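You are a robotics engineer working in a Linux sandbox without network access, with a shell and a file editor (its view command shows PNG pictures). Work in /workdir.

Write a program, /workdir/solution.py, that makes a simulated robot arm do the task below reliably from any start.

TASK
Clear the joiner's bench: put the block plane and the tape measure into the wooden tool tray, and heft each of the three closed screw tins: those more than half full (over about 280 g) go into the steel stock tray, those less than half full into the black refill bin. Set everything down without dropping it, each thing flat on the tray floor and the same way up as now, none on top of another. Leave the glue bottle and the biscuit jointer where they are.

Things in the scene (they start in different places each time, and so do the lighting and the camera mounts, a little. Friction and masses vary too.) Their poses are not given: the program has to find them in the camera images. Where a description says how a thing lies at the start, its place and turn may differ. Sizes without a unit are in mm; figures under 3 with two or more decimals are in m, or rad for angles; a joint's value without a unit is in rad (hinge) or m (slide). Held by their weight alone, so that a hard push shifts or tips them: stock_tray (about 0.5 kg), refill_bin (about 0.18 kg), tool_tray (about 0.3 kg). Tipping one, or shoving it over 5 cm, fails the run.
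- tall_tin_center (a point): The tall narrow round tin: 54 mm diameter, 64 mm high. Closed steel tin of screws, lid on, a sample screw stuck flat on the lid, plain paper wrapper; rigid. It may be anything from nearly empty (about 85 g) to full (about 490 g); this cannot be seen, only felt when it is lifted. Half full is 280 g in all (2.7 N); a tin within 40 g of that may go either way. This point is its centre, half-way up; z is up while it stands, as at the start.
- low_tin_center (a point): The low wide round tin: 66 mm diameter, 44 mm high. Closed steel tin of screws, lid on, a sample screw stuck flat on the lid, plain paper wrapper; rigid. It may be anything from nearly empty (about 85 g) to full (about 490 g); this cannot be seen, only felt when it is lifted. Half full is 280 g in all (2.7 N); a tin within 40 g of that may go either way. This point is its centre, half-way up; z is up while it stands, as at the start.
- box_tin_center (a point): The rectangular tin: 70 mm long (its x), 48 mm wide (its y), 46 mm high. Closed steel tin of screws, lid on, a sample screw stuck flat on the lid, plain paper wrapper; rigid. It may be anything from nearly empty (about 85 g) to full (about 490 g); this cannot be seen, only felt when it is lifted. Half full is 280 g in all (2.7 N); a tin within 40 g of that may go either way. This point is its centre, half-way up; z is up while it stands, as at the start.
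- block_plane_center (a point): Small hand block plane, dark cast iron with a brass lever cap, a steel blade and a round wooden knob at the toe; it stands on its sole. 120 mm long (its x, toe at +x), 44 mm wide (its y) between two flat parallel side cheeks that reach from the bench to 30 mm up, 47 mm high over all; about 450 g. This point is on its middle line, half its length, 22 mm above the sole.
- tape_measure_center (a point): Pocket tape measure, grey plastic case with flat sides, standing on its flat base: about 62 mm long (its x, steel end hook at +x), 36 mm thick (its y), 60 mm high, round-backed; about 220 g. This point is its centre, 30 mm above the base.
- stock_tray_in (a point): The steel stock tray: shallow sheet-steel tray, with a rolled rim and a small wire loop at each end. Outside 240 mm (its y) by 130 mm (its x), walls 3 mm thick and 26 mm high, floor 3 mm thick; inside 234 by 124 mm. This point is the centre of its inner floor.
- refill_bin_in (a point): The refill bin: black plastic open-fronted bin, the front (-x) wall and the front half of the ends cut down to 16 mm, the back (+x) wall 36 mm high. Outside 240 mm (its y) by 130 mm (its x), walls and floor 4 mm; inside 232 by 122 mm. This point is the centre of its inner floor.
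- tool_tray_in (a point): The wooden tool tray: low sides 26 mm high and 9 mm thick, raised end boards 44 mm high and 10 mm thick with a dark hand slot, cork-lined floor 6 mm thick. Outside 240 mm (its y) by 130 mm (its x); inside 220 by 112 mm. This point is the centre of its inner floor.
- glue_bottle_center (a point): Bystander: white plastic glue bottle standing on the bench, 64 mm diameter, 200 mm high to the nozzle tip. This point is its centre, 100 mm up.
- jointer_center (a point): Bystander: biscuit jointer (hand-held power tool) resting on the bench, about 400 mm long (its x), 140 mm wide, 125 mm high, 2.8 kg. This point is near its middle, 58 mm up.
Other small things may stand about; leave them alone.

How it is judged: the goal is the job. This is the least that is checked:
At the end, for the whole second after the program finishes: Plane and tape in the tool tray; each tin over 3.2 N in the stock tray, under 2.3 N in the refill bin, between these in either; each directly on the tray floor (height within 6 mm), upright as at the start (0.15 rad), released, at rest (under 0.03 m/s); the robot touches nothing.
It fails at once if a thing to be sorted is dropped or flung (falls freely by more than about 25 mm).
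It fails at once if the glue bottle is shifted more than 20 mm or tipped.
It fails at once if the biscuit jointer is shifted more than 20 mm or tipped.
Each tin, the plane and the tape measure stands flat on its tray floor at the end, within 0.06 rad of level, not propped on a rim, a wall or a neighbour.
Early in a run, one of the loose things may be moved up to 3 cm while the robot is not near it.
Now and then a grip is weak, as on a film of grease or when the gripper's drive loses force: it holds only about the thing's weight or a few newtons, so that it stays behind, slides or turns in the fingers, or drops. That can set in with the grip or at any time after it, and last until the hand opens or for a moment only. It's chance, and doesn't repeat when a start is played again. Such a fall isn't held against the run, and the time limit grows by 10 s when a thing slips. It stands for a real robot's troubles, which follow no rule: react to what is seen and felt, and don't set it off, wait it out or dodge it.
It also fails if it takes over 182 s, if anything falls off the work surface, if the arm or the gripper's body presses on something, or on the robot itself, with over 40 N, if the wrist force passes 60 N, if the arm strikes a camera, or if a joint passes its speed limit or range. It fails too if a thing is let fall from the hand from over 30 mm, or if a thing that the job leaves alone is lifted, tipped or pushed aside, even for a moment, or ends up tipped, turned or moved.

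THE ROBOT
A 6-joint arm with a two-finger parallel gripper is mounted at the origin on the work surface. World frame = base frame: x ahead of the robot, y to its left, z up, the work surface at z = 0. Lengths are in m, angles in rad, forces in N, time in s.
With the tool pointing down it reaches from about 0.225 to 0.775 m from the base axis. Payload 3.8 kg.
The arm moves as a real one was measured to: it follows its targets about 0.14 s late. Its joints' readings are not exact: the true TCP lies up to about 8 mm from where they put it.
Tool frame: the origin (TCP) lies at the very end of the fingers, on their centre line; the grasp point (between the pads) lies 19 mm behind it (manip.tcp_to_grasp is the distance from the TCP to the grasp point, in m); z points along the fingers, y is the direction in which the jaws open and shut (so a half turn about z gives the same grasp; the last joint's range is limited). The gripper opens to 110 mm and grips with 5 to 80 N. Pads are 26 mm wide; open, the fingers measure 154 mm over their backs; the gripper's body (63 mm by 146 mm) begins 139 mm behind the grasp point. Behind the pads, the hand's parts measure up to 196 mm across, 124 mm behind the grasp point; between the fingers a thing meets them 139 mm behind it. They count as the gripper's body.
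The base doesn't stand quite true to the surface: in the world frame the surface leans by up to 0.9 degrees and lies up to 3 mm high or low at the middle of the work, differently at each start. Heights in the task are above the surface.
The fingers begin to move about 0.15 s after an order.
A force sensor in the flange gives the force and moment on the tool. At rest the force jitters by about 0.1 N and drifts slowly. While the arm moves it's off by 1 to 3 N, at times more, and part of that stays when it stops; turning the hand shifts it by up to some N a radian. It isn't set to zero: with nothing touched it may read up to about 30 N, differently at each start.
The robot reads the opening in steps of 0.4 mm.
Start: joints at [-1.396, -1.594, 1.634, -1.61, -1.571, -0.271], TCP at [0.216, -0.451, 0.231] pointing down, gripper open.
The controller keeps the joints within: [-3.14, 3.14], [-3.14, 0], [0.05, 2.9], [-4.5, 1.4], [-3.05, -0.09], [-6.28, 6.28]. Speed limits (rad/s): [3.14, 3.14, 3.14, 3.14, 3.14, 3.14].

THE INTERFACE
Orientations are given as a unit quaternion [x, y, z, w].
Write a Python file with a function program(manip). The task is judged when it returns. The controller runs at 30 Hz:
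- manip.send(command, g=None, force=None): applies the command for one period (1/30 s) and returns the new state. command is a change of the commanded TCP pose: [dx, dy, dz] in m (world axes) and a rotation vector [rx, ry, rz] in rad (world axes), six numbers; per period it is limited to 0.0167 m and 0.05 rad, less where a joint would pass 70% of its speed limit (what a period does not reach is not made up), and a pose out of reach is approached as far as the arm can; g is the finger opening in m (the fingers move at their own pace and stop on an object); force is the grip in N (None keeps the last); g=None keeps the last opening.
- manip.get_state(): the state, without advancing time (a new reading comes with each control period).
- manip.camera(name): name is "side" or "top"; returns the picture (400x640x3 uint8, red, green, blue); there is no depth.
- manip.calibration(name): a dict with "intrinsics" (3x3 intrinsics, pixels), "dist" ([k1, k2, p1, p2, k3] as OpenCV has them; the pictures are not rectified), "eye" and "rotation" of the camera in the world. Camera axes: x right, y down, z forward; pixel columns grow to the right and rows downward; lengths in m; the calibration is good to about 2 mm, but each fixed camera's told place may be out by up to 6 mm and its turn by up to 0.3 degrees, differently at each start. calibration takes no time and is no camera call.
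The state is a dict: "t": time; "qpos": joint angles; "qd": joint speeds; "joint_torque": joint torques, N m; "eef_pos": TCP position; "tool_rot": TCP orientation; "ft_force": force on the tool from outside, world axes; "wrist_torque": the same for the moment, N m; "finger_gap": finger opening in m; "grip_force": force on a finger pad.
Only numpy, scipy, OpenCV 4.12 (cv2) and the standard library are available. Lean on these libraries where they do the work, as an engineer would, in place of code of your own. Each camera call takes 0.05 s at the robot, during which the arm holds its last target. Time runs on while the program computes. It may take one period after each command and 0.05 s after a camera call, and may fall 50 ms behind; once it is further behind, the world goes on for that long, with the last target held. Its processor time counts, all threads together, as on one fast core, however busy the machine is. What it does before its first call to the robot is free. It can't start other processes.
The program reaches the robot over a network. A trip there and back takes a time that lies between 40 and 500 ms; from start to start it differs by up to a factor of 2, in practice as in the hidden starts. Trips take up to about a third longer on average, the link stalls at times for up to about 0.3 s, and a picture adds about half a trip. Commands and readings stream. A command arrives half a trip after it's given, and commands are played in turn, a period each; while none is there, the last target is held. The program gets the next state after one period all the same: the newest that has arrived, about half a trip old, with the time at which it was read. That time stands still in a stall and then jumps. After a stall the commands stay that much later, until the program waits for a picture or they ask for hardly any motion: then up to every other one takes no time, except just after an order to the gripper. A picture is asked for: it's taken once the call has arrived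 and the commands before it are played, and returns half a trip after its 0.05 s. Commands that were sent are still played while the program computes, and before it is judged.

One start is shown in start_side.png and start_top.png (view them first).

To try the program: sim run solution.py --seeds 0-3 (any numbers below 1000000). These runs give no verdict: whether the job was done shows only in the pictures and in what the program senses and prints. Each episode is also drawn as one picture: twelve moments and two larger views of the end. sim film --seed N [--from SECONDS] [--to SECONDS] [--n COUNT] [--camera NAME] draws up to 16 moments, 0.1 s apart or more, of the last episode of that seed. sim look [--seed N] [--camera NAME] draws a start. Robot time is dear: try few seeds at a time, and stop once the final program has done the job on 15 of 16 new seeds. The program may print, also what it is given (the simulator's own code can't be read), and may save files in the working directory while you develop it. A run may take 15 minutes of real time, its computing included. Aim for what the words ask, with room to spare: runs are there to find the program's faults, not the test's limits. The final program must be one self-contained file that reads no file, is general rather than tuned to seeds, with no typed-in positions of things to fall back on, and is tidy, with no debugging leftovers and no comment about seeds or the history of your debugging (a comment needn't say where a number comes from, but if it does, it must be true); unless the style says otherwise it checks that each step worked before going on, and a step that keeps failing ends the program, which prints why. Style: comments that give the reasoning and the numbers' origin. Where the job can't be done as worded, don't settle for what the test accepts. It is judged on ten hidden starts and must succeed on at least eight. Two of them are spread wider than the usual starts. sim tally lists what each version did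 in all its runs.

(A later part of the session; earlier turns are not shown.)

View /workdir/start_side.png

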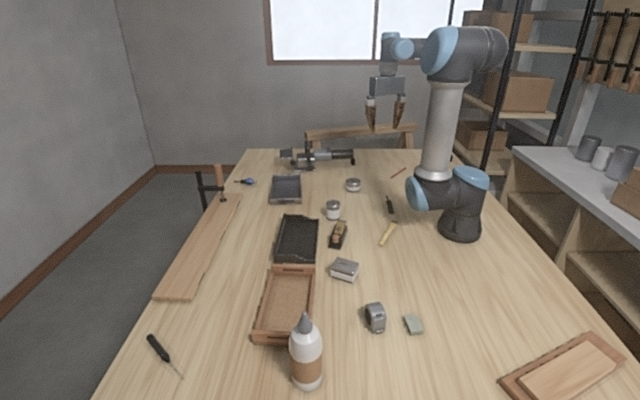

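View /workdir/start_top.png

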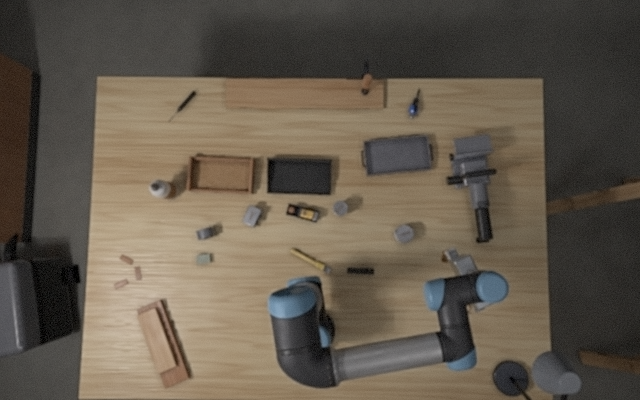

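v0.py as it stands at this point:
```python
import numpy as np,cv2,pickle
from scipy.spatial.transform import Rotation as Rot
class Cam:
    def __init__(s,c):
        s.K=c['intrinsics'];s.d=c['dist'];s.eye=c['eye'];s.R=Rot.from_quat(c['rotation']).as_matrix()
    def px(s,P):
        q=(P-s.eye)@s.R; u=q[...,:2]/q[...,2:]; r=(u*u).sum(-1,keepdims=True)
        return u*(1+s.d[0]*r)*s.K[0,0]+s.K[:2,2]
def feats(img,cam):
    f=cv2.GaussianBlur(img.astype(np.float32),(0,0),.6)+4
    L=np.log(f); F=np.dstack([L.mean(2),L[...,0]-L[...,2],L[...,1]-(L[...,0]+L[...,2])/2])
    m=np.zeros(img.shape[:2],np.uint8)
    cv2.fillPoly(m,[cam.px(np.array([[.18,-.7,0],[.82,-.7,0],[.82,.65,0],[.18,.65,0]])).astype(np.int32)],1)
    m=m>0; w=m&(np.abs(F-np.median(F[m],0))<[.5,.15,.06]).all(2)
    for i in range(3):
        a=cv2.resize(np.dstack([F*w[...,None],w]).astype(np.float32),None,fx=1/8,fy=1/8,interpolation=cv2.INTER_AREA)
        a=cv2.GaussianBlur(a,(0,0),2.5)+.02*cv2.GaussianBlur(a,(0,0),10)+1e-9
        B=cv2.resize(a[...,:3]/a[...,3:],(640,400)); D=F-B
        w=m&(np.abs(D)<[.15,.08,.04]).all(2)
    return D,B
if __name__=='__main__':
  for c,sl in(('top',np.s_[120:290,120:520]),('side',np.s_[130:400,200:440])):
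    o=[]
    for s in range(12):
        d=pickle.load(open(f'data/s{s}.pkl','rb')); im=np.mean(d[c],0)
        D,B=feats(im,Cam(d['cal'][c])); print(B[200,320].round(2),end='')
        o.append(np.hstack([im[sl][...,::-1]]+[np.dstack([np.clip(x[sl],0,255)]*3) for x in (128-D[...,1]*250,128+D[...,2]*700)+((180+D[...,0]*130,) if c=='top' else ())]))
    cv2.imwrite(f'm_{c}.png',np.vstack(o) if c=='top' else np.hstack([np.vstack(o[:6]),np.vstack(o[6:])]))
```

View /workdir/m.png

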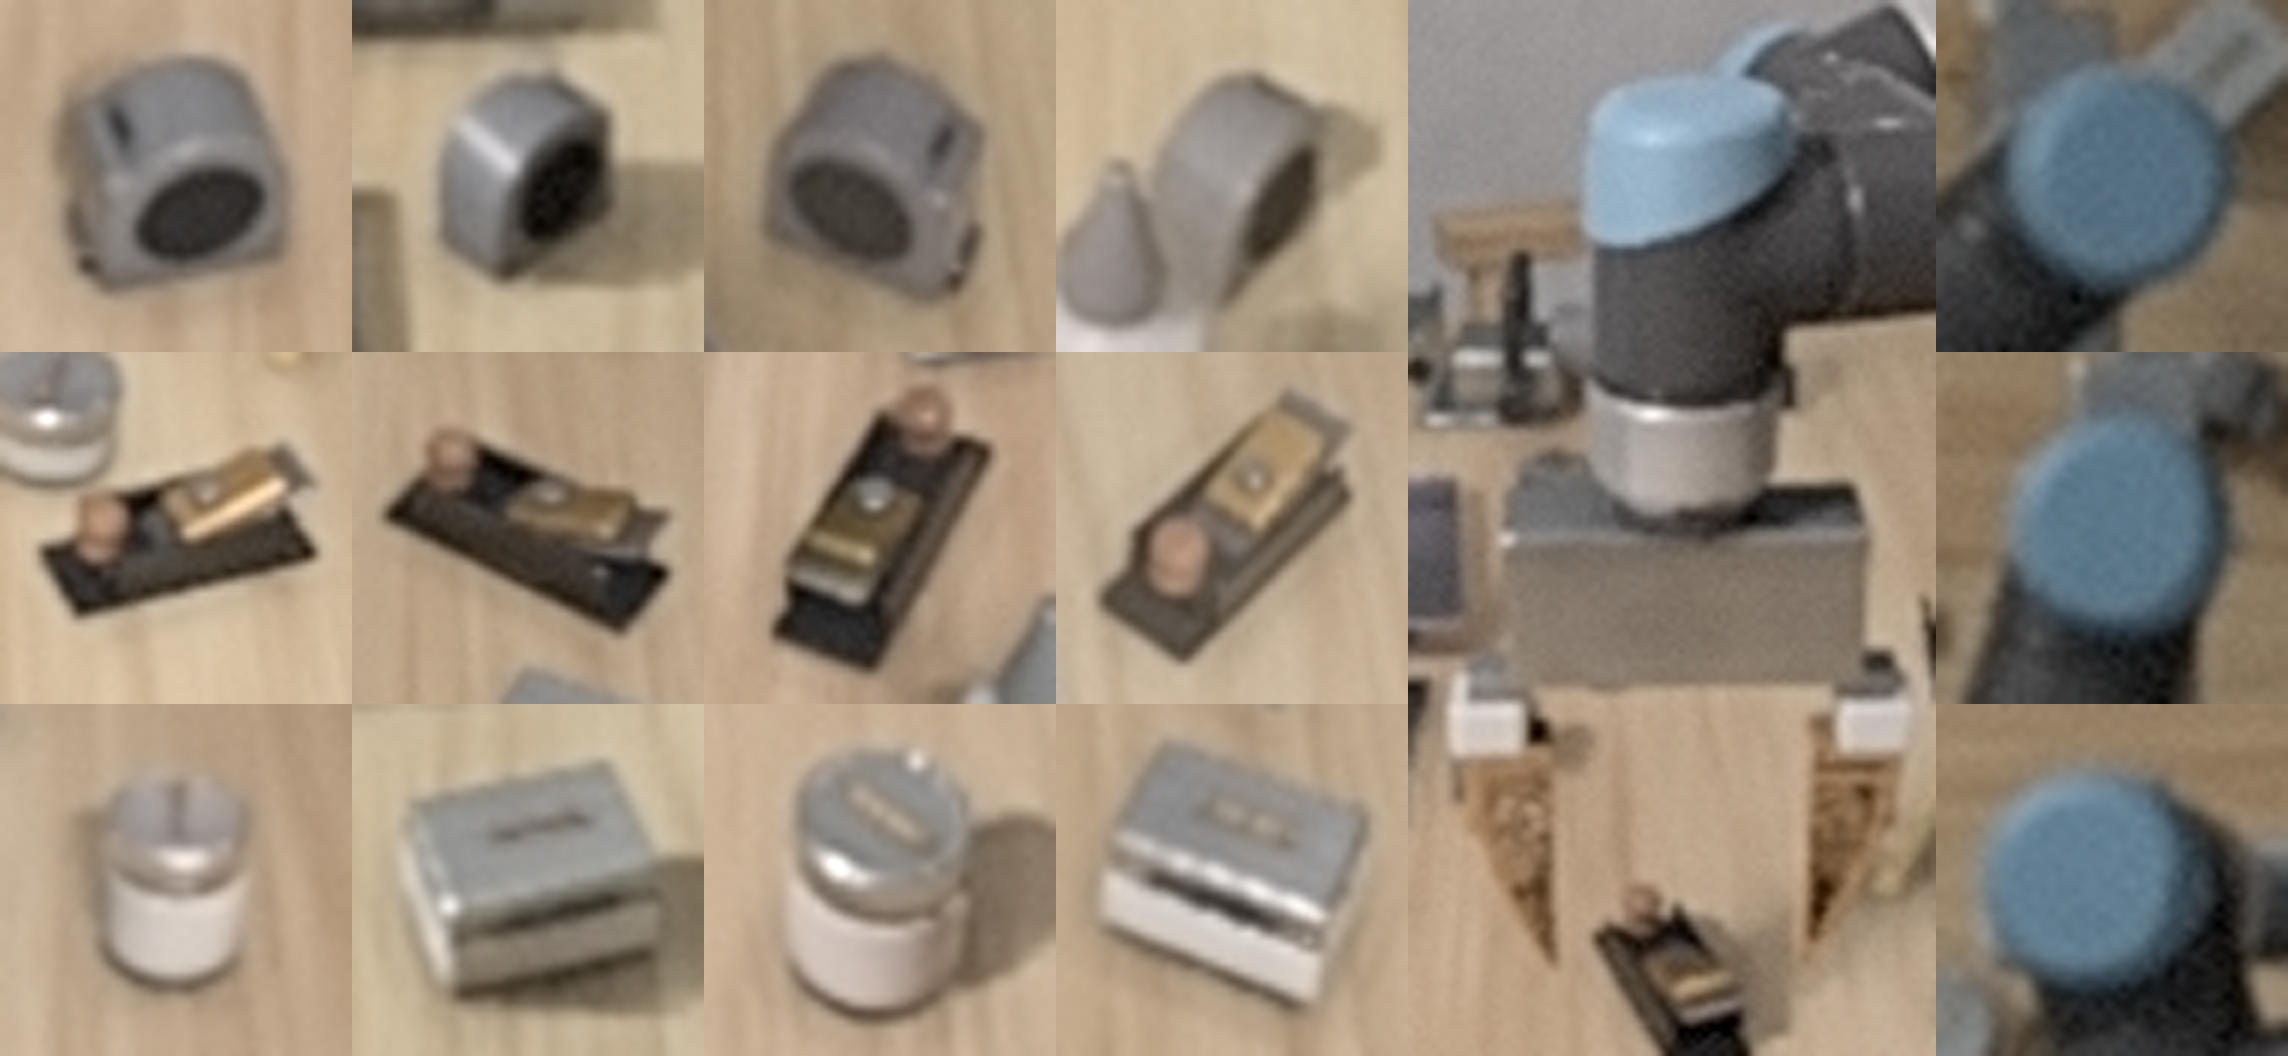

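```bash
cd /workdir; cat > vis.py <<'E'
from dataclasses import dataclass, field, replace

import cv2
import numpy as np
from scipy import ndimage
from scipy.optimize import least_squares, linear_sum_assignment
from scipy.spatial import ConvexHull
from scipy.spatial.transform import Rotation

MM = 1e-3
CAMERAS = ("top", "side")
UP = np.array([0.0, 0.0, 1.0])


class Failure(Exception):
    """A step kept failing; the message says why."""


def turn(yaw):
    c, s = np.cos(yaw), np.sin(yaw)
    return np.array([[c, -s, 0], [s, c, 0], [0, 0, 1]])


def grid(xs, ys):
    """All pairs, as an array of shape (len(xs), len(ys), 2)."""
    return np.stack(np.meshgrid(xs, ys, indexing="ij"), -1)


def at_height(xy, z):
    xy = np.asarray(xy, float)
    return np.concatenate([xy, np.broadcast_to(z, xy.shape[:-1])[..., None]], -1)


# --------------------------------------------------------------------------------------
# Edge models, in mm. Main sizes are the task's; details were read off the pictures.
# --------------------------------------------------------------------------------------

def box(x, y, z):
    return np.array([(a, b, c) for a in x for b in y for c in z], float)


def circle(radius, z, x=0.0):
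    a = np.linspace(0, 2 * np.pi, 24, endpoint=False)
    return np.c_[x + radius * np.cos(a), radius * np.sin(a), np.full(24, z)]


def lathe(*rings):
    return np.vstack([circle(*ring) for ring in rings])


def slab(profile, half_width):
    """An (x, z) profile drawn out along y."""
    return np.array([(x, y, z) for x, z in profile for y in (-half_width, half_width)], float)


def rectangle(hx, hy, z):
    return np.array([(hx, hy, z), (-hx, hy, z), (-hx, -hy, z), (hx, -hy, z)], float)


class Model:
    """Points along the edges of convex solids, and of markings (polygon, normal) on them."""

    def __init__(self, solids, markings=(), step=7.0):
        edges = []                       # (start, end, normal of one face, of the other)
        for corners in solids:
            hull = ConvexHull(corners)
            normals = hull.equations[:, :3]
            for i, neighbours in enumerate(hull.neighbors):
                for k, j in enumerate(neighbours):
                    if i < j and normals[i] @ normals[j] < 0.9999:
                        edges.append((*corners[np.delete(hull.simplices[i], k)],
                                      normals[i], normals[j]))
        for polygon, normal in markings:
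            edges += [(a, b, normal, normal) for a, b in zip(polygon, np.roll(polygon, 1, 0))]
        rows = []
        for a, b, n1, n2 in edges:
            count = max(1, round(np.linalg.norm(b - a) / step))
            rows += [(a + (b - a) * (i + 0.5) / count, (b - a) / count, n1, n2)
                     for i in range(count)]
        point, run, self.n1, self.n2 = np.array(rows, float).transpose(1, 0, 2)
        self.point, self.run = point * MM, run * MM
        # Markings and sharp creases show; the facets of a round wall do not.
        bend = (self.n1 * self.n2).sum(1)
        self.crease = (bend < 0.5) | (bend > 0.9999)

    def edges(self, camera, place, rotation):
        """Visible edges: pixel, outward unit normal, length in pixels, on-the-outline flag."""
        sight = (camera.eye - place) @ rotation - self.point
        front1, front2 = (self.n1 * sight).sum(1) > 0, (self.n2 * sight).sum(1) > 0
        outline = front1 != front2
        seen = outline | (front1 & self.crease)
        p = self.point[seen]
        probes = np.stack([p, p + self.run[seen], p + MM * (self.n1 + self.n2)[seen]])
        pixel, ahead, outside = camera.project(probes @ rotation.T + place)
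        normal = (ahead - pixel)[:, ::-1] * [1, -1]
        length = np.linalg.norm(normal, axis=1) + 1e-9
        normal *= (np.sign((normal * (outside - pixel)).sum(1) + 1e-12) / length)[:, None]
        return pixel, normal, length, outline[seen]


@dataclass
class Kind:
    """One sort of thing; lengths in m."""
    name: str
    model: Model
    half: tuple                 # half length and half width
    height: float
    tone: str = "grey"          # the map in which it stands out from the bench
    period: float = np.pi       # turn after which it looks the same; 0 if round
    inner: tuple = None         # trays: inner half sizes
    floor: float = 0.0          # trays: floor thickness


def make_kinds():
    def sized(name, model, length, width, height, **more):
        return Kind(name, model, (length / 2 * MM, width / 2 * MM), height * MM, **more)

    def round_tin(name, diameter, height):
        model = Model([lathe((diameter / 2, 0), (diameter / 2, height))])
        return sized(name, model, diameter, diameter, height, period=0)

    def tray(name, solids, rim, height, inner, floor, **more):
        return sized(name, Model(solids, [(rectangle(*rim), UP)] if rim else [], step=12),
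                     130, 240, height, inner=(inner[0] / 2 * MM, inner[1] / 2 * MM),
                     floor=floor * MM, **more)

    arch = [(30 * np.cos(a), 30 + 30 * np.sin(a)) for a in np.linspace(0, np.pi, 11)]
    discs = [(circle(19, 18 * side)[:, [0, 2, 1]] + [0, 0, 30], np.array([0, side, 0]))
             for side in (-1, 1)]
    tape = Model([slab(arch + [(-30, 0), (30, 0)], 18)], discs)
    plane = Model([slab([(-60, 0), (60, 0), (60, 7), (15, 30), (-20, 30), (-60, 7)], 22),
                   slab([(-60, 42), (-58, 46), (-10, 36), (-10, 25)], 17)])
    bottle = Model([lathe((32, 0), (32, 130), (14, 162), (3, 200))], step=12)
    things = [
        round_tin("tall tin", 54, 64),
        round_tin("low tin", 66, 44),
        sized("box tin", Model([box((-35, 35), (-24, 24), (0, 46))]), 70, 48, 46),
        sized("tape measure", tape, 62, 36, 60),
        sized("block plane", plane, 120, 44, 47, tone="dark", period=2 * np.pi),
        sized("glue bottle", bottle, 64, 64, 200, period=0)]
    trays = [
        tray("stock tray", [box((-65, 65), (-120, 120), (0, 26))], None, 26, (124, 234), 3),
        tray("refill bin", [slab([(-65, 0), (65, 0), (65, 36), (0, 36), (-65, 16)], 120)],
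             None, 36, (122, 232), 4, tone="dark", period=2 * np.pi),
        tray("tool tray", [box((-65, 65), (-120, 120), (0, 26)),
                           box((-65, 65), (110, 120), (26, 44)),
                           box((-65, 65), (-120, -110), (26, 44))],
             None, 44, (112, 220), 6, tone="red")]
    return {k.name: k for k in things + trays}


KINDS = make_kinds()
TINS = ("tall tin", "low tin", "box tin")
TOOLS = ("block plane", "tape measure")
TRAYS = ("stock tray", "refill bin", "tool tray")


@dataclass
class Thing:
    """A sighting: where a kind of thing stands and how well its edges fit there."""
    kind: Kind
    xy: np.ndarray
    yaw: float = 0.0
    score: float = 0.0
    lift: float = 0.0           # height of its base above the bench

    def local(self, xy):
        return (xy - self.xy) @ turn(self.yaw)[:2, :2]

    def world(self, xy):
        return xy @ turn(self.yaw)[:2, :2].T + self.xy

    def distance(self, xy):
        """From the footprint to points; negative inside."""
        if self.kind.period == 0:
            return np.linalg.norm(xy - self.xy, axis=-1) - self.kind.half[0]
        return box_distance(*np.moveaxis(np.abs(self.local(xy)) - self.kind.half, -1, 0))


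def box_distance(a, b):
    """Signed distance to a rectangle, from the excess over its two half sizes."""
    return np.hypot(np.maximum(a, 0), np.maximum(b, 0)) + np.minimum(np.maximum(a, b), 0)


# --------------------------------------------------------------------------------------
# Pictures
# --------------------------------------------------------------------------------------

class Camera:
    def __init__(self, calibration):
        self.matrix = np.asarray(calibration["intrinsics"], float)
        self.dist = np.asarray(calibration["dist"], float)
        self.told_eye = np.asarray(calibration["eye"], float)
        self.told_rotation = Rotation.from_quat(calibration["rotation"]).as_matrix()
        self.correct(np.zeros(6))

    def correct(self, error):
        self.eye = self.told_eye + error[:3]
        self.rotation = cv2.Rodrigues(error[3:])[0] @ self.told_rotation

    def project(self, points):
        """OpenCV's lens model; cv2.projectPoints is too slow here, as it builds Jacobians."""
        q = (points - self.eye) @ self.rotation
        x, y = q[..., 0] / q[..., 2], q[..., 1] / q[..., 2]
        k1, k2, p1, p2, k3 = self.dist
        r2 = x * x + y * y
        gain = 1 + r2 * (k1 + r2 * (k2 + r2 * k3)) + 2 * (p1 * y + p2 * x)
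        bent = np.stack([x * gain + p2 * r2, y * gain + p1 * r2], -1)
        return bent * self.matrix.diagonal()[:2] + self.matrix[:2, 2]


def blur(image, sigma):
    return cv2.GaussianBlur(image, (0, 0), sigma)


def sample(image, pixels):
    """Bilinear look-up for a 2-D array of pixels; zero outside the picture."""
    return cv2.remap(image, pixels.astype(np.float32), None, cv2.INTER_LINEAR)


def gradient(image):
    return [cv2.Sobel(image, cv2.CV_32F, dx, 1 - dx, scale=1 / 8) for dx in (1, 0)]


# The bench ahead of the base, as far as the arm reaches, in 4 mm cells.
CELL = 4 * MM
BENCH = grid(np.arange(0.12, 0.82, CELL), np.arange(-0.76, 0.76, CELL))


def cell_of(xy):
    index = np.round((xy - BENCH[0, 0]) / CELL).astype(int)
    return tuple(np.moveaxis(np.clip(index, 0, np.array(BENCH.shape[:2]) - 1), -1, 0))


class View:
    """One picture, as maps of how it differs from bare bench.

    A shadow darkens the wood but keeps its hue, so hue tells things from their shadows.
    Hue comes blurred from these cameras, so exact places rest on brightness edges too.
    """

    def __init__(self, camera, picture):
        self.camera = camera
        rgb = picture.astype(np.float32)
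        luma = cv2.cvtColor(rgb, cv2.COLOR_RGB2GRAY)
        red, green, blue = cv2.split(rgb)
        soft = blur(luma, 1.4) + 3
        both = np.dstack([blur(luma, 0.6), blur(red - blue, 0.6) / soft])
        wood = self.bare_bench(both)
        self.bright, warmth = cv2.split(both / wood)
        self.maps = {
            "grey": np.clip(1 - warmth, 0, 1.1),
            "red": np.clip((warmth - 1) / 0.4, 0, 1.1),
            # Shadows leave over 60% of the light; black plastic and cast iron under 45%.
            "dark": np.clip((0.75 - self.bright) / 0.35, 0, 1),
            "blue": np.clip((blue - red) / soft / 0.3, 0, 1.1)}
        self.slope = gradient(np.log(blur(luma, 0.5) + 30))
        self.fields = {}

    def bare_bench(self, both):
        """The wood's brightness and warmth at each pixel, smoothed across what stands on it."""
        region = np.zeros(both.shape[:2], np.uint8)
        corners = at_height(BENCH[[0, 0, -1, -1], [0, -1, -1, 0]], 0.0)
        cv2.fillPoly(region, [self.camera.project(corners).astype(np.int32)], 1)
        region, small = region[::2, ::2] > 0, both[::2, ::2]
        wood = np.median(small[region], axis=0)
        for tolerance in ((0.4, 0.3), (0.15, 0.2), (0.15, 0.15)):
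            bare = region & (np.abs(small / wood - 1) < tolerance).all(2)
            sums = np.dstack([small * bare[..., None], bare]).astype(np.float32)
            sums = cv2.resize(sums, None, fx=0.25, fy=0.25, interpolation=cv2.INTER_AREA)
            sums = blur(sums, 2.5) + 0.02 * blur(sums, 10) + 1e-9
            wood = cv2.resize(sums[..., :2] / sums[..., 2:], small.shape[1::-1])
        return cv2.resize(wood, both.shape[1::-1])

    def plan(self, image, z):
        """A map of this picture laid onto the bench cells, true for what lies at height z."""
        return sample(image, self.camera.project(at_height(BENCH, z)))

    def match(self, model, tone, place, rotation, shifts):
        """How well the model's edges fit, for each pixel shift: about 1 if well, 0 if not."""
        if tone not in self.fields:
            self.fields[tone] = np.dstack(self.slope + gradient(blur(self.maps[tone], 0.7)))
        pixel, normal, length, outline = model.edges(self.camera, place, rotation)
        nx, ny = normal.T.astype(np.float32)
        gx, gy, tx, ty = cv2.split(sample(self.fields[tone], pixel + shifts[:, None]))
        # Brightness edges count with either sign, but only if they run the model's way,
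        # and with a ceiling so that one strong shadow cannot outvote the rest.
        edge = np.maximum(np.abs(gx * nx + gy * ny) - 0.5 * np.abs(gx * ny - gy * nx), 0)
        edge /= edge + 0.08
        # A full step in a tone map has a slope of about 0.25 per pixel.
        step = -4 * (tx * nx + ty * ny)
        return edge @ (length / length.sum()) + step @ (length * outline / (length @ outline))


# --------------------------------------------------------------------------------------
# Finding things
# --------------------------------------------------------------------------------------

def span(reach, step):
    count = int(round(reach / step))
    return np.arange(-count, count + 1) * step


def fit(rig, views, start, reach, yaw_reach=np.pi, allowed=None):
    """Search around `start`, coarse to fine, for the pose that fits all the views best."""
    kind, best = start.kind, start
    yaw_step = 5 * MM / max(kind.half)                    # moves a corner by about 5 mm
    yaw_reach = min(yaw_reach, kind.period / 2)
    for level, step in enumerate((3.5 * MM, 1.2 * MM, 0.4 * MM)):
        moves = grid(span(reach, step), span(reach, step)).reshape(-1, 2)
        if allowed and level == 0:
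            moves = moves[allowed(best.xy + moves) | ~moves.any(1)]
        place = rig.on_bench(best.xy, best.lift)
        middle = place + UP * kind.height / 2
        shifts = [v.camera.project(middle + at_height(moves, 0.0)) - v.camera.project(middle)
                  for v in views]
        yaws = best.yaw + span(yaw_reach, yaw_step)
        scores = np.array([np.mean([v.match(kind.model, kind.tone, place, turn(yaw), s)
                                    for v, s in zip(views, shifts)], 0) for yaw in yaws])
        i, j = np.unravel_index(scores.argmax(), scores.shape)
        best = replace(best, xy=best.xy + moves[j], yaw=yaws[i], score=scores[i, j])
        reach, yaw_reach, yaw_step = step, min(yaw_reach, yaw_step * 2 / 3), yaw_step / 3
    return best


def locate(view, model, tone, place, rotation, reach):
    """The pixel shift, within `reach` pixels, that lays a model onto one picture."""
    shift = np.zeros(2)
    for step in (0.75, 0.15):
        shifts = shift + grid(span(reach, step), span(reach, step)).reshape(-1, 2)
        scores = view.match(model, tone, place, rotation, shifts)
        shift, reach = shifts[scores.argmax()], step
    return shift, scores.max()


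def footprint_search(plan, kind, shrink):
    """Best (place, yaw) for a footprint that is filled in `plan` and has a clear border."""
    plan = cv2.resize(plan, None, fx=1 / shrink, fy=1 / shrink, interpolation=cv2.INTER_AREA)
    offsets = span(np.hypot(*kind.half) + 0.02, CELL * shrink)
    found = []
    for yaw in np.arange(-np.pi / 2, np.pi / 2, 0.012 / max(kind.half)):
        d = Thing(kind, np.zeros(2), yaw).distance(grid(offsets, offsets))
        inside, border = d < 0, (d > 4 * MM) & (d < 20 * MM)
        response = cv2.filter2D(plan, -1, inside / inside.sum() - border / border.sum())
        i, j = np.unravel_index(response.argmax(), response.shape)
        found.append((response[i, j], yaw, (np.array([i, j]) + 0.5) * shrink - 0.5))
    _, yaw, cell = max(found, key=lambda f: f[0])
    return Thing(kind, BENCH[0, 0] + cell * CELL, yaw)


def find_trays(rig, top, free):
    """The three trays differ in tone: black, grey but not black, and redder than the bench."""
    dark = top.maps["dark"]
    tones = {"refill bin": dark, "stock tray": top.maps["grey"] * (1 - dark),
             "tool tray": top.maps["red"]}
    trays = {}
    for name, tone in tones.items():
        rough = footprint_search(top.plan(tone * free, 0.02), KINDS[name], 2)
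        trays[name] = fit(rig, [top], rough, 15 * MM, 0.12)
        free = free * (1 - silhouette(top.camera, trays[name]))
    return trays


def silhouette(camera, thing, margin=1):
    """Mask of the pixels that a thing covers."""
    points = thing.kind.model.point @ turn(thing.yaw).T + at_height(thing.xy, thing.lift)
    hull = cv2.convexHull(np.round(camera.project(points)).astype(np.int32))
    mask = cv2.fillConvexPoly(np.zeros((400, 640), np.float32), hull, 1)
    return cv2.polylines(mask, [hull], True, 1, 2 * margin)


def find_things(rig, views, free):
    """The plane by its dark footprint; the rest by trying each model on each grey spot."""
    top = views[0]
    rough = footprint_search(top.plan(top.maps["dark"] * free, 0.02), KINDS["block plane"], 1)
    plane = max((fit(rig, views, replace(rough, yaw=rough.yaw + flip), 12 * MM, 0.25)
                 for flip in (0, np.pi)), key=lambda t: t.score)
    grey = top.plan(top.maps["grey"] * free * (1 - silhouette(top.camera, plane)), 0.045)
    spots = blur(grey, 14 * MM / CELL)
    peaks = (spots == ndimage.maximum_filter(spots, 9)) & (spots > 0.35)
    names = TINS + ("tape measure", "glue bottle")
    table = []
    for xy in BENCH[peaks]:
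        # The bottle shows its white shoulder, about 140 mm up, so it stands nearer the camera.
        eye = top.camera.eye
        under = eye[:2] + (xy - eye[:2]) * (eye[2] - 0.14) / (eye[2] - 0.045)
        table.append([fit(rig, views, Thing(KINDS[n], under if n == "glue bottle" else xy),
                          14 * MM) for n in names])
    scores = np.array([[t.score for t in row] for row in table])
    things = {names[j]: table[i][j] for i, j in zip(*linear_sum_assignment(-scores))}
    things["block plane"] = plane
    find_things.table = table
    return things


# --------------------------------------------------------------------------------------
# Calibration
# --------------------------------------------------------------------------------------

class Rig:
    """Cameras, bench and arm, adjusted to agree with each other by least squares."""

    # Spread of each unknown, about half the bound the task gives for it.
    SPREAD = np.array(2 * (3 * [3 * MM] + 3 * [0.0025])   # each camera: place, turn
                      + [2 * MM, 0.008, 0.008]            # bench: height, two slopes
                      + 3 * [3 * MM] + 3 * [0.004]        # arm: offset, change with reach
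                      + 2 * [0.004])                      # hand: lean
    MIDDLE = np.array([0.5, 0.0])

    def __init__(self, calibrations):
        self.cameras = [Camera(c) for c in calibrations]
        self.errors = np.zeros(len(self.SPREAD))
        self.ties = []          # (rough place, height above the bench, pixel in each camera)
        self.marks = []         # (camera, TCP as read, height above the TCP, pixel)
        self.touches = []       # (TCP as read, its height above the bench)

    def on_bench(self, xy, height=0.0):
        e = self.errors[12:15]
        return at_height(xy, e[0] + (xy - self.MIDDLE) @ e[1:] + height)

    def arm_error(self, tcp, above=0.0):
        """True minus read place of a point on the hand's axis. Joint errors turn with the
        base joint, so the terms are radial, tangential and vertical."""
        e = self.errors[15:]
        local = e[:3] + e[3:6] * (np.hypot(*tcp[:2]) - 0.5) + np.r_[e[6:], 0] * above
        return turn(np.arctan2(tcp[1], tcp[0])) @ local

    def hand_point(self, tcp, above=0.0):
        return tcp + UP * above + self.arm_error(tcp, above)

    def target(self, xy, height):
        """The reading at which the fingertips truly stand `height` above the bench at xy."""
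        point = self.on_bench(xy, height)
        return point - self.arm_error(point)

    def where(self, tcp):
        """The inverse of target()."""
        point = self.hand_point(tcp)
        return point[:2], point[2] - self.on_bench(point[:2])[2]

    def tie(self, views, thing):
        """Note where both cameras see one thing, if both see it well."""
        kind, place = thing.kind, self.on_bench(thing.xy)
        height = min(kind.height / 2, 0.1)
        pixels = []
        for view in views:
            shift, score = locate(view, kind.model, kind.tone, place, turn(thing.yaw),
                                  7 if kind.inner else 2)
            if score < 0.6:
                return
            pixels.append(view.camera.project(place + UP * height) + shift)
        self.ties.append((thing.xy, height, pixels))

    def adjust(self):
        count = len(self.SPREAD)
        places, heights, pixels = (np.array(a) for a in zip(*self.ties))

        def misfit(x):
            self.errors = x[:count] * self.SPREAD
            for i, camera in enumerate(self.cameras):
                camera.correct(self.errors[6 * i:6 * i + 6])
            points = self.on_bench(places + x[count:].reshape(-1, 2) * 0.01, heights)
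            seen = [c.project(points) - pixels[:, i] for i, c in enumerate(self.cameras)]
            seen += [c.project(self.hand_point(tcp, above)) - pixel
                     for c, tcp, above, pixel in self.marks]
            felt = [self.where(tcp)[1] - height for tcp, height in self.touches]
            # Sightings are good to about 0.4 pixel, touches to about 1 mm. The soft-L1
            # form keeps one bad sighting from dragging the others.
            r = np.r_[np.concatenate([s.ravel() for s in seen]) / 0.4, np.array(felt) / MM]
            return np.r_[x[:count], r / (1 + (r / 2) ** 2) ** 0.25]

        start = np.r_[self.errors / self.SPREAD, np.zeros(places.size)]
        self.res = misfit(least_squares(misfit, start, ftol=1e-3).x)
E
cat > t1.py <<'E'
import pickle,sys,time
from vis import *
np.set_printoptions(precision=2,suppress=True,linewidth=160)
def draw(img,cam,rig,t,z=5,r=26):
    c=cam.project(rig.on_bench(t.xy,t.lift+t.kind.height/2))
    if t.kind.inner or t.kind.height>.1: r=52;z=2.5
    M=np.array([[z,0,z*(r-c[0])],[0,z,z*(r-c[1])]]); n=int(2*r*z)
    o=cv2.warpAffine(img,M,(n,n),flags=cv2.INTER_CUBIC)
    p=t.kind.model.edges(cam,rig.on_bench(t.xy,t.lift),turn(t.yaw))[0]
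    for q in (p-c+r)*z: cv2.circle(o,(int(round(q[0])),int(round(q[1]))),1,(255,0,0),-1)
    cv2.putText(o,f'{t.kind.name} {t.score:.2f}',(3,14),0,.5,(0,0,255),1)
    return o[20:-20,20:-20][...,::-1] if 0 else o[...,::-1]
if __name__=='__main__':
  rows=[]
  for s in eval(sys.argv[1]):
    d=pickle.load(open(f'data/s{s}.pkl','rb')); t0=time.process_time()
    rig=Rig([d['cal'][c] for c in CAMERAS]); ims=[np.mean(d[c],0).astype(np.uint8) for c in CAMERAS]
    views=[View(c,i) for c,i in zip(rig.cameras,ims)]; t1=time.process_time()
    free=np.ones((400,640),np.float32); free[262:]=0
    trays=find_trays(rig,views[0],free)
    for t in trays.values(): rig.tie(views,t); free*=1-silhouette(rig.cameras[0],t)
    rig.adjust(); t2=time.process_time()
    lab,n=ndimage.label((views[0].maps['grey']*free>.5)); big=np.argmax(np.bincount(lab.ravel())[1:]*np.array([1 if 100<c[1]<540 and 90<c[0] else 0 for c in ndimage.center_of_mass(lab>0,lab,range(1,n+1))]))+1
    trays={n:fit(rig,views,t,.012,.05) for n,t in trays.items()}
    th=find_things(rig,views,free); t3=time.process_time()
    for t in th.values(): rig.tie(views,t)
    rig.adjust()
    print(s,'t',np.diff([t0,t1,t2,t3,time.process_time()]),len(rig.ties),np.abs(rig.res[23:]).max().round(1),np.array([t.score for t in trays.values()]),'plane',th['block plane'].score.round(2),th['block plane'].xy)
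    for row in find_things.table:
        k=[n for n,t in th.items() if any(t is r for r in row)]
        sc=np.array([t.score for t in row])
        if k or sc.max()>.6: print('    ',row[0].xy,sc,k)
    th={n:fit(rig,views,t,.008,.1) for n,t in th.items()}
    for c,i in zip(rig.cameras,ims): rows.append(np.hstack([draw(i,c,rig,t) for t in [th[k] for k in TINS+TOOLS+('glue bottle',)]+list(trays.values())]))
  cv2.imwrite('m.png',np.vstack(rows[:8]))
E
OMP_NUM_THREADS=1 python3 t1.py "range(6)"
```

View /workdir/m.png

```text
0 t [0.05 0.17 0.44 0.03] 7 2.9 [1.87 0.96 0.99] plane 0.38 [0.51 0.56]
     [ 0.34 -0.26] [0.62 0.75 0.94 0.71 0.56] ['box tin']
     [0.4  0.19] [0.85 0.56 0.61 0.67 0.43] ['tall tin']
     [0.43 0.43] [0.66 0.66 0.56 0.95 0.47] ['tape measure']
     [0.5  0.03] [0.74 0.8  0.61 0.65 0.56] ['low tin']
     [0.51 0.63] [0.31 0.28 0.27 0.32 0.53] ['glue bottle']
     [ 0.55 -0.64] [0.58 0.57 0.64 0.64 0.37] []
     [ 0.83 -0.37] [0.64 0.55 0.5  0.73 0.24] []
1 t [0.05 0.15 0.43 0.03] 9 2.5 [1.55 1.13 0.85] plane 1.05 [ 0.36 -0.24]
     [ 0.35 -0.61] [0.47 0.46 0.51 0.64 0.42] []
     [ 0.41 -0.12] [0.74 0.78 0.62 0.61 0.6 ] ['low tin']
     [0.43 0.4 ] [0.56 0.69 0.76 0.74 0.39] ['box tin']
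     [0.49 0.27] [0.72 0.64 0.52 0.9  0.43] ['tape measure']
     [ 0.5 -0.2] [0.77 0.62 0.65 0.72 0.38] ['tall tin']
     [0.55 0.59] [0.45 0.41 0.35 0.4  0.58] ['glue bottle']
     [ 0.82 -0.36] [0.59 0.54 0.54 0.71 0.25] []
2 t [0.03 0.15 0.37 0.02] 6 1.9 [1.71 1.02 0.95] plane 0.94 [ 0.35 -0.68]
     [0.41 0.16] [0.73 0.91 0.67 0.65 0.58] ['low tin']
     [0.47 0.03] [0.56 0.69 0.81 0.81 0.47] ['box tin']
     [0.48 0.63] [0.39 0.37 0.32 0.36 0.61] ['glue bottle']
     [ 0.5  -0.37] [0.72 0.66 0.63 0.81 0.48] ['tape measure']
     [ 0.55 -0.13] [0.76 0.59 0.54 0.62 0.37] ['tall tin']
     [ 0.83 -0.37] [0.64 0.56 0.45 0.65 0.26] []
3 t [0.03 0.16 0.36 0.03] 8 2.3 [1.68 1.04 1.09] plane 0.85 [ 0.32 -0.62]
     [0.34 0.39] [0.65 0.82 1.   0.91 0.5 ] ['box tin']
     [ 0.42 -0.31] [0.81 0.9  0.71 0.72 0.59] ['low tin']
     [0.44 0.07] [0.86 0.6  0.65 0.68 0.37] ['tall tin']
     [ 0.49 -0.17] [0.65 0.55 0.67 0.91 0.41] ['tape measure']
     [0.52 0.61] [0.35 0.33 0.32 0.34 0.6 ] ['glue bottle']
4 t [0.03 0.16 0.38 0.02] 6 2.8 [1.8  0.97 1.13] plane 0.84 [ 0.33 -0.61]
     [0.4  0.42] [0.66 0.65 0.51 0.83 0.46] ['tape measure']
     [0.44 0.1 ] [0.57 0.67 0.84 0.76 0.48] ['box tin']
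     [0.48 0.2 ] [0.72 0.83 0.6  0.64 0.56] ['low tin']
     [0.48 0.62] [0.38 0.33 0.31 0.34 0.56] ['glue bottle']
     [ 0.52 -0.24] [0.76 0.63 0.64 0.72 0.43] ['tall tin']
     [ 0.83 -0.37] [0.66 0.54 0.5  0.74 0.26] []
5 t [0.03 0.16 0.41 0.03] 8 2.7 [1.5  0.99 1.04] plane 0.79 [ 0.33 -0.64]
     [0.38 0.41] [0.67 0.51 0.47 0.53 0.37] ['tall tin']
     [ 0.44 -0.17] [0.74 0.87 0.65 0.68 0.6 ] ['low tin']
     [ 0.48 -0.4 ] [0.71 0.81 0.83 0.74 0.49] ['box tin']
     [0.49 0.63] [0.36 0.35 0.29 0.38 0.48] ['glue bottle']
     [ 0.51 -0.02] [0.74 0.62 0.62 0.94 0.39] ['tape measure']
     [ 0.83 -0.37] [0.56 0.5  0.49 0.68 0.26] []
```

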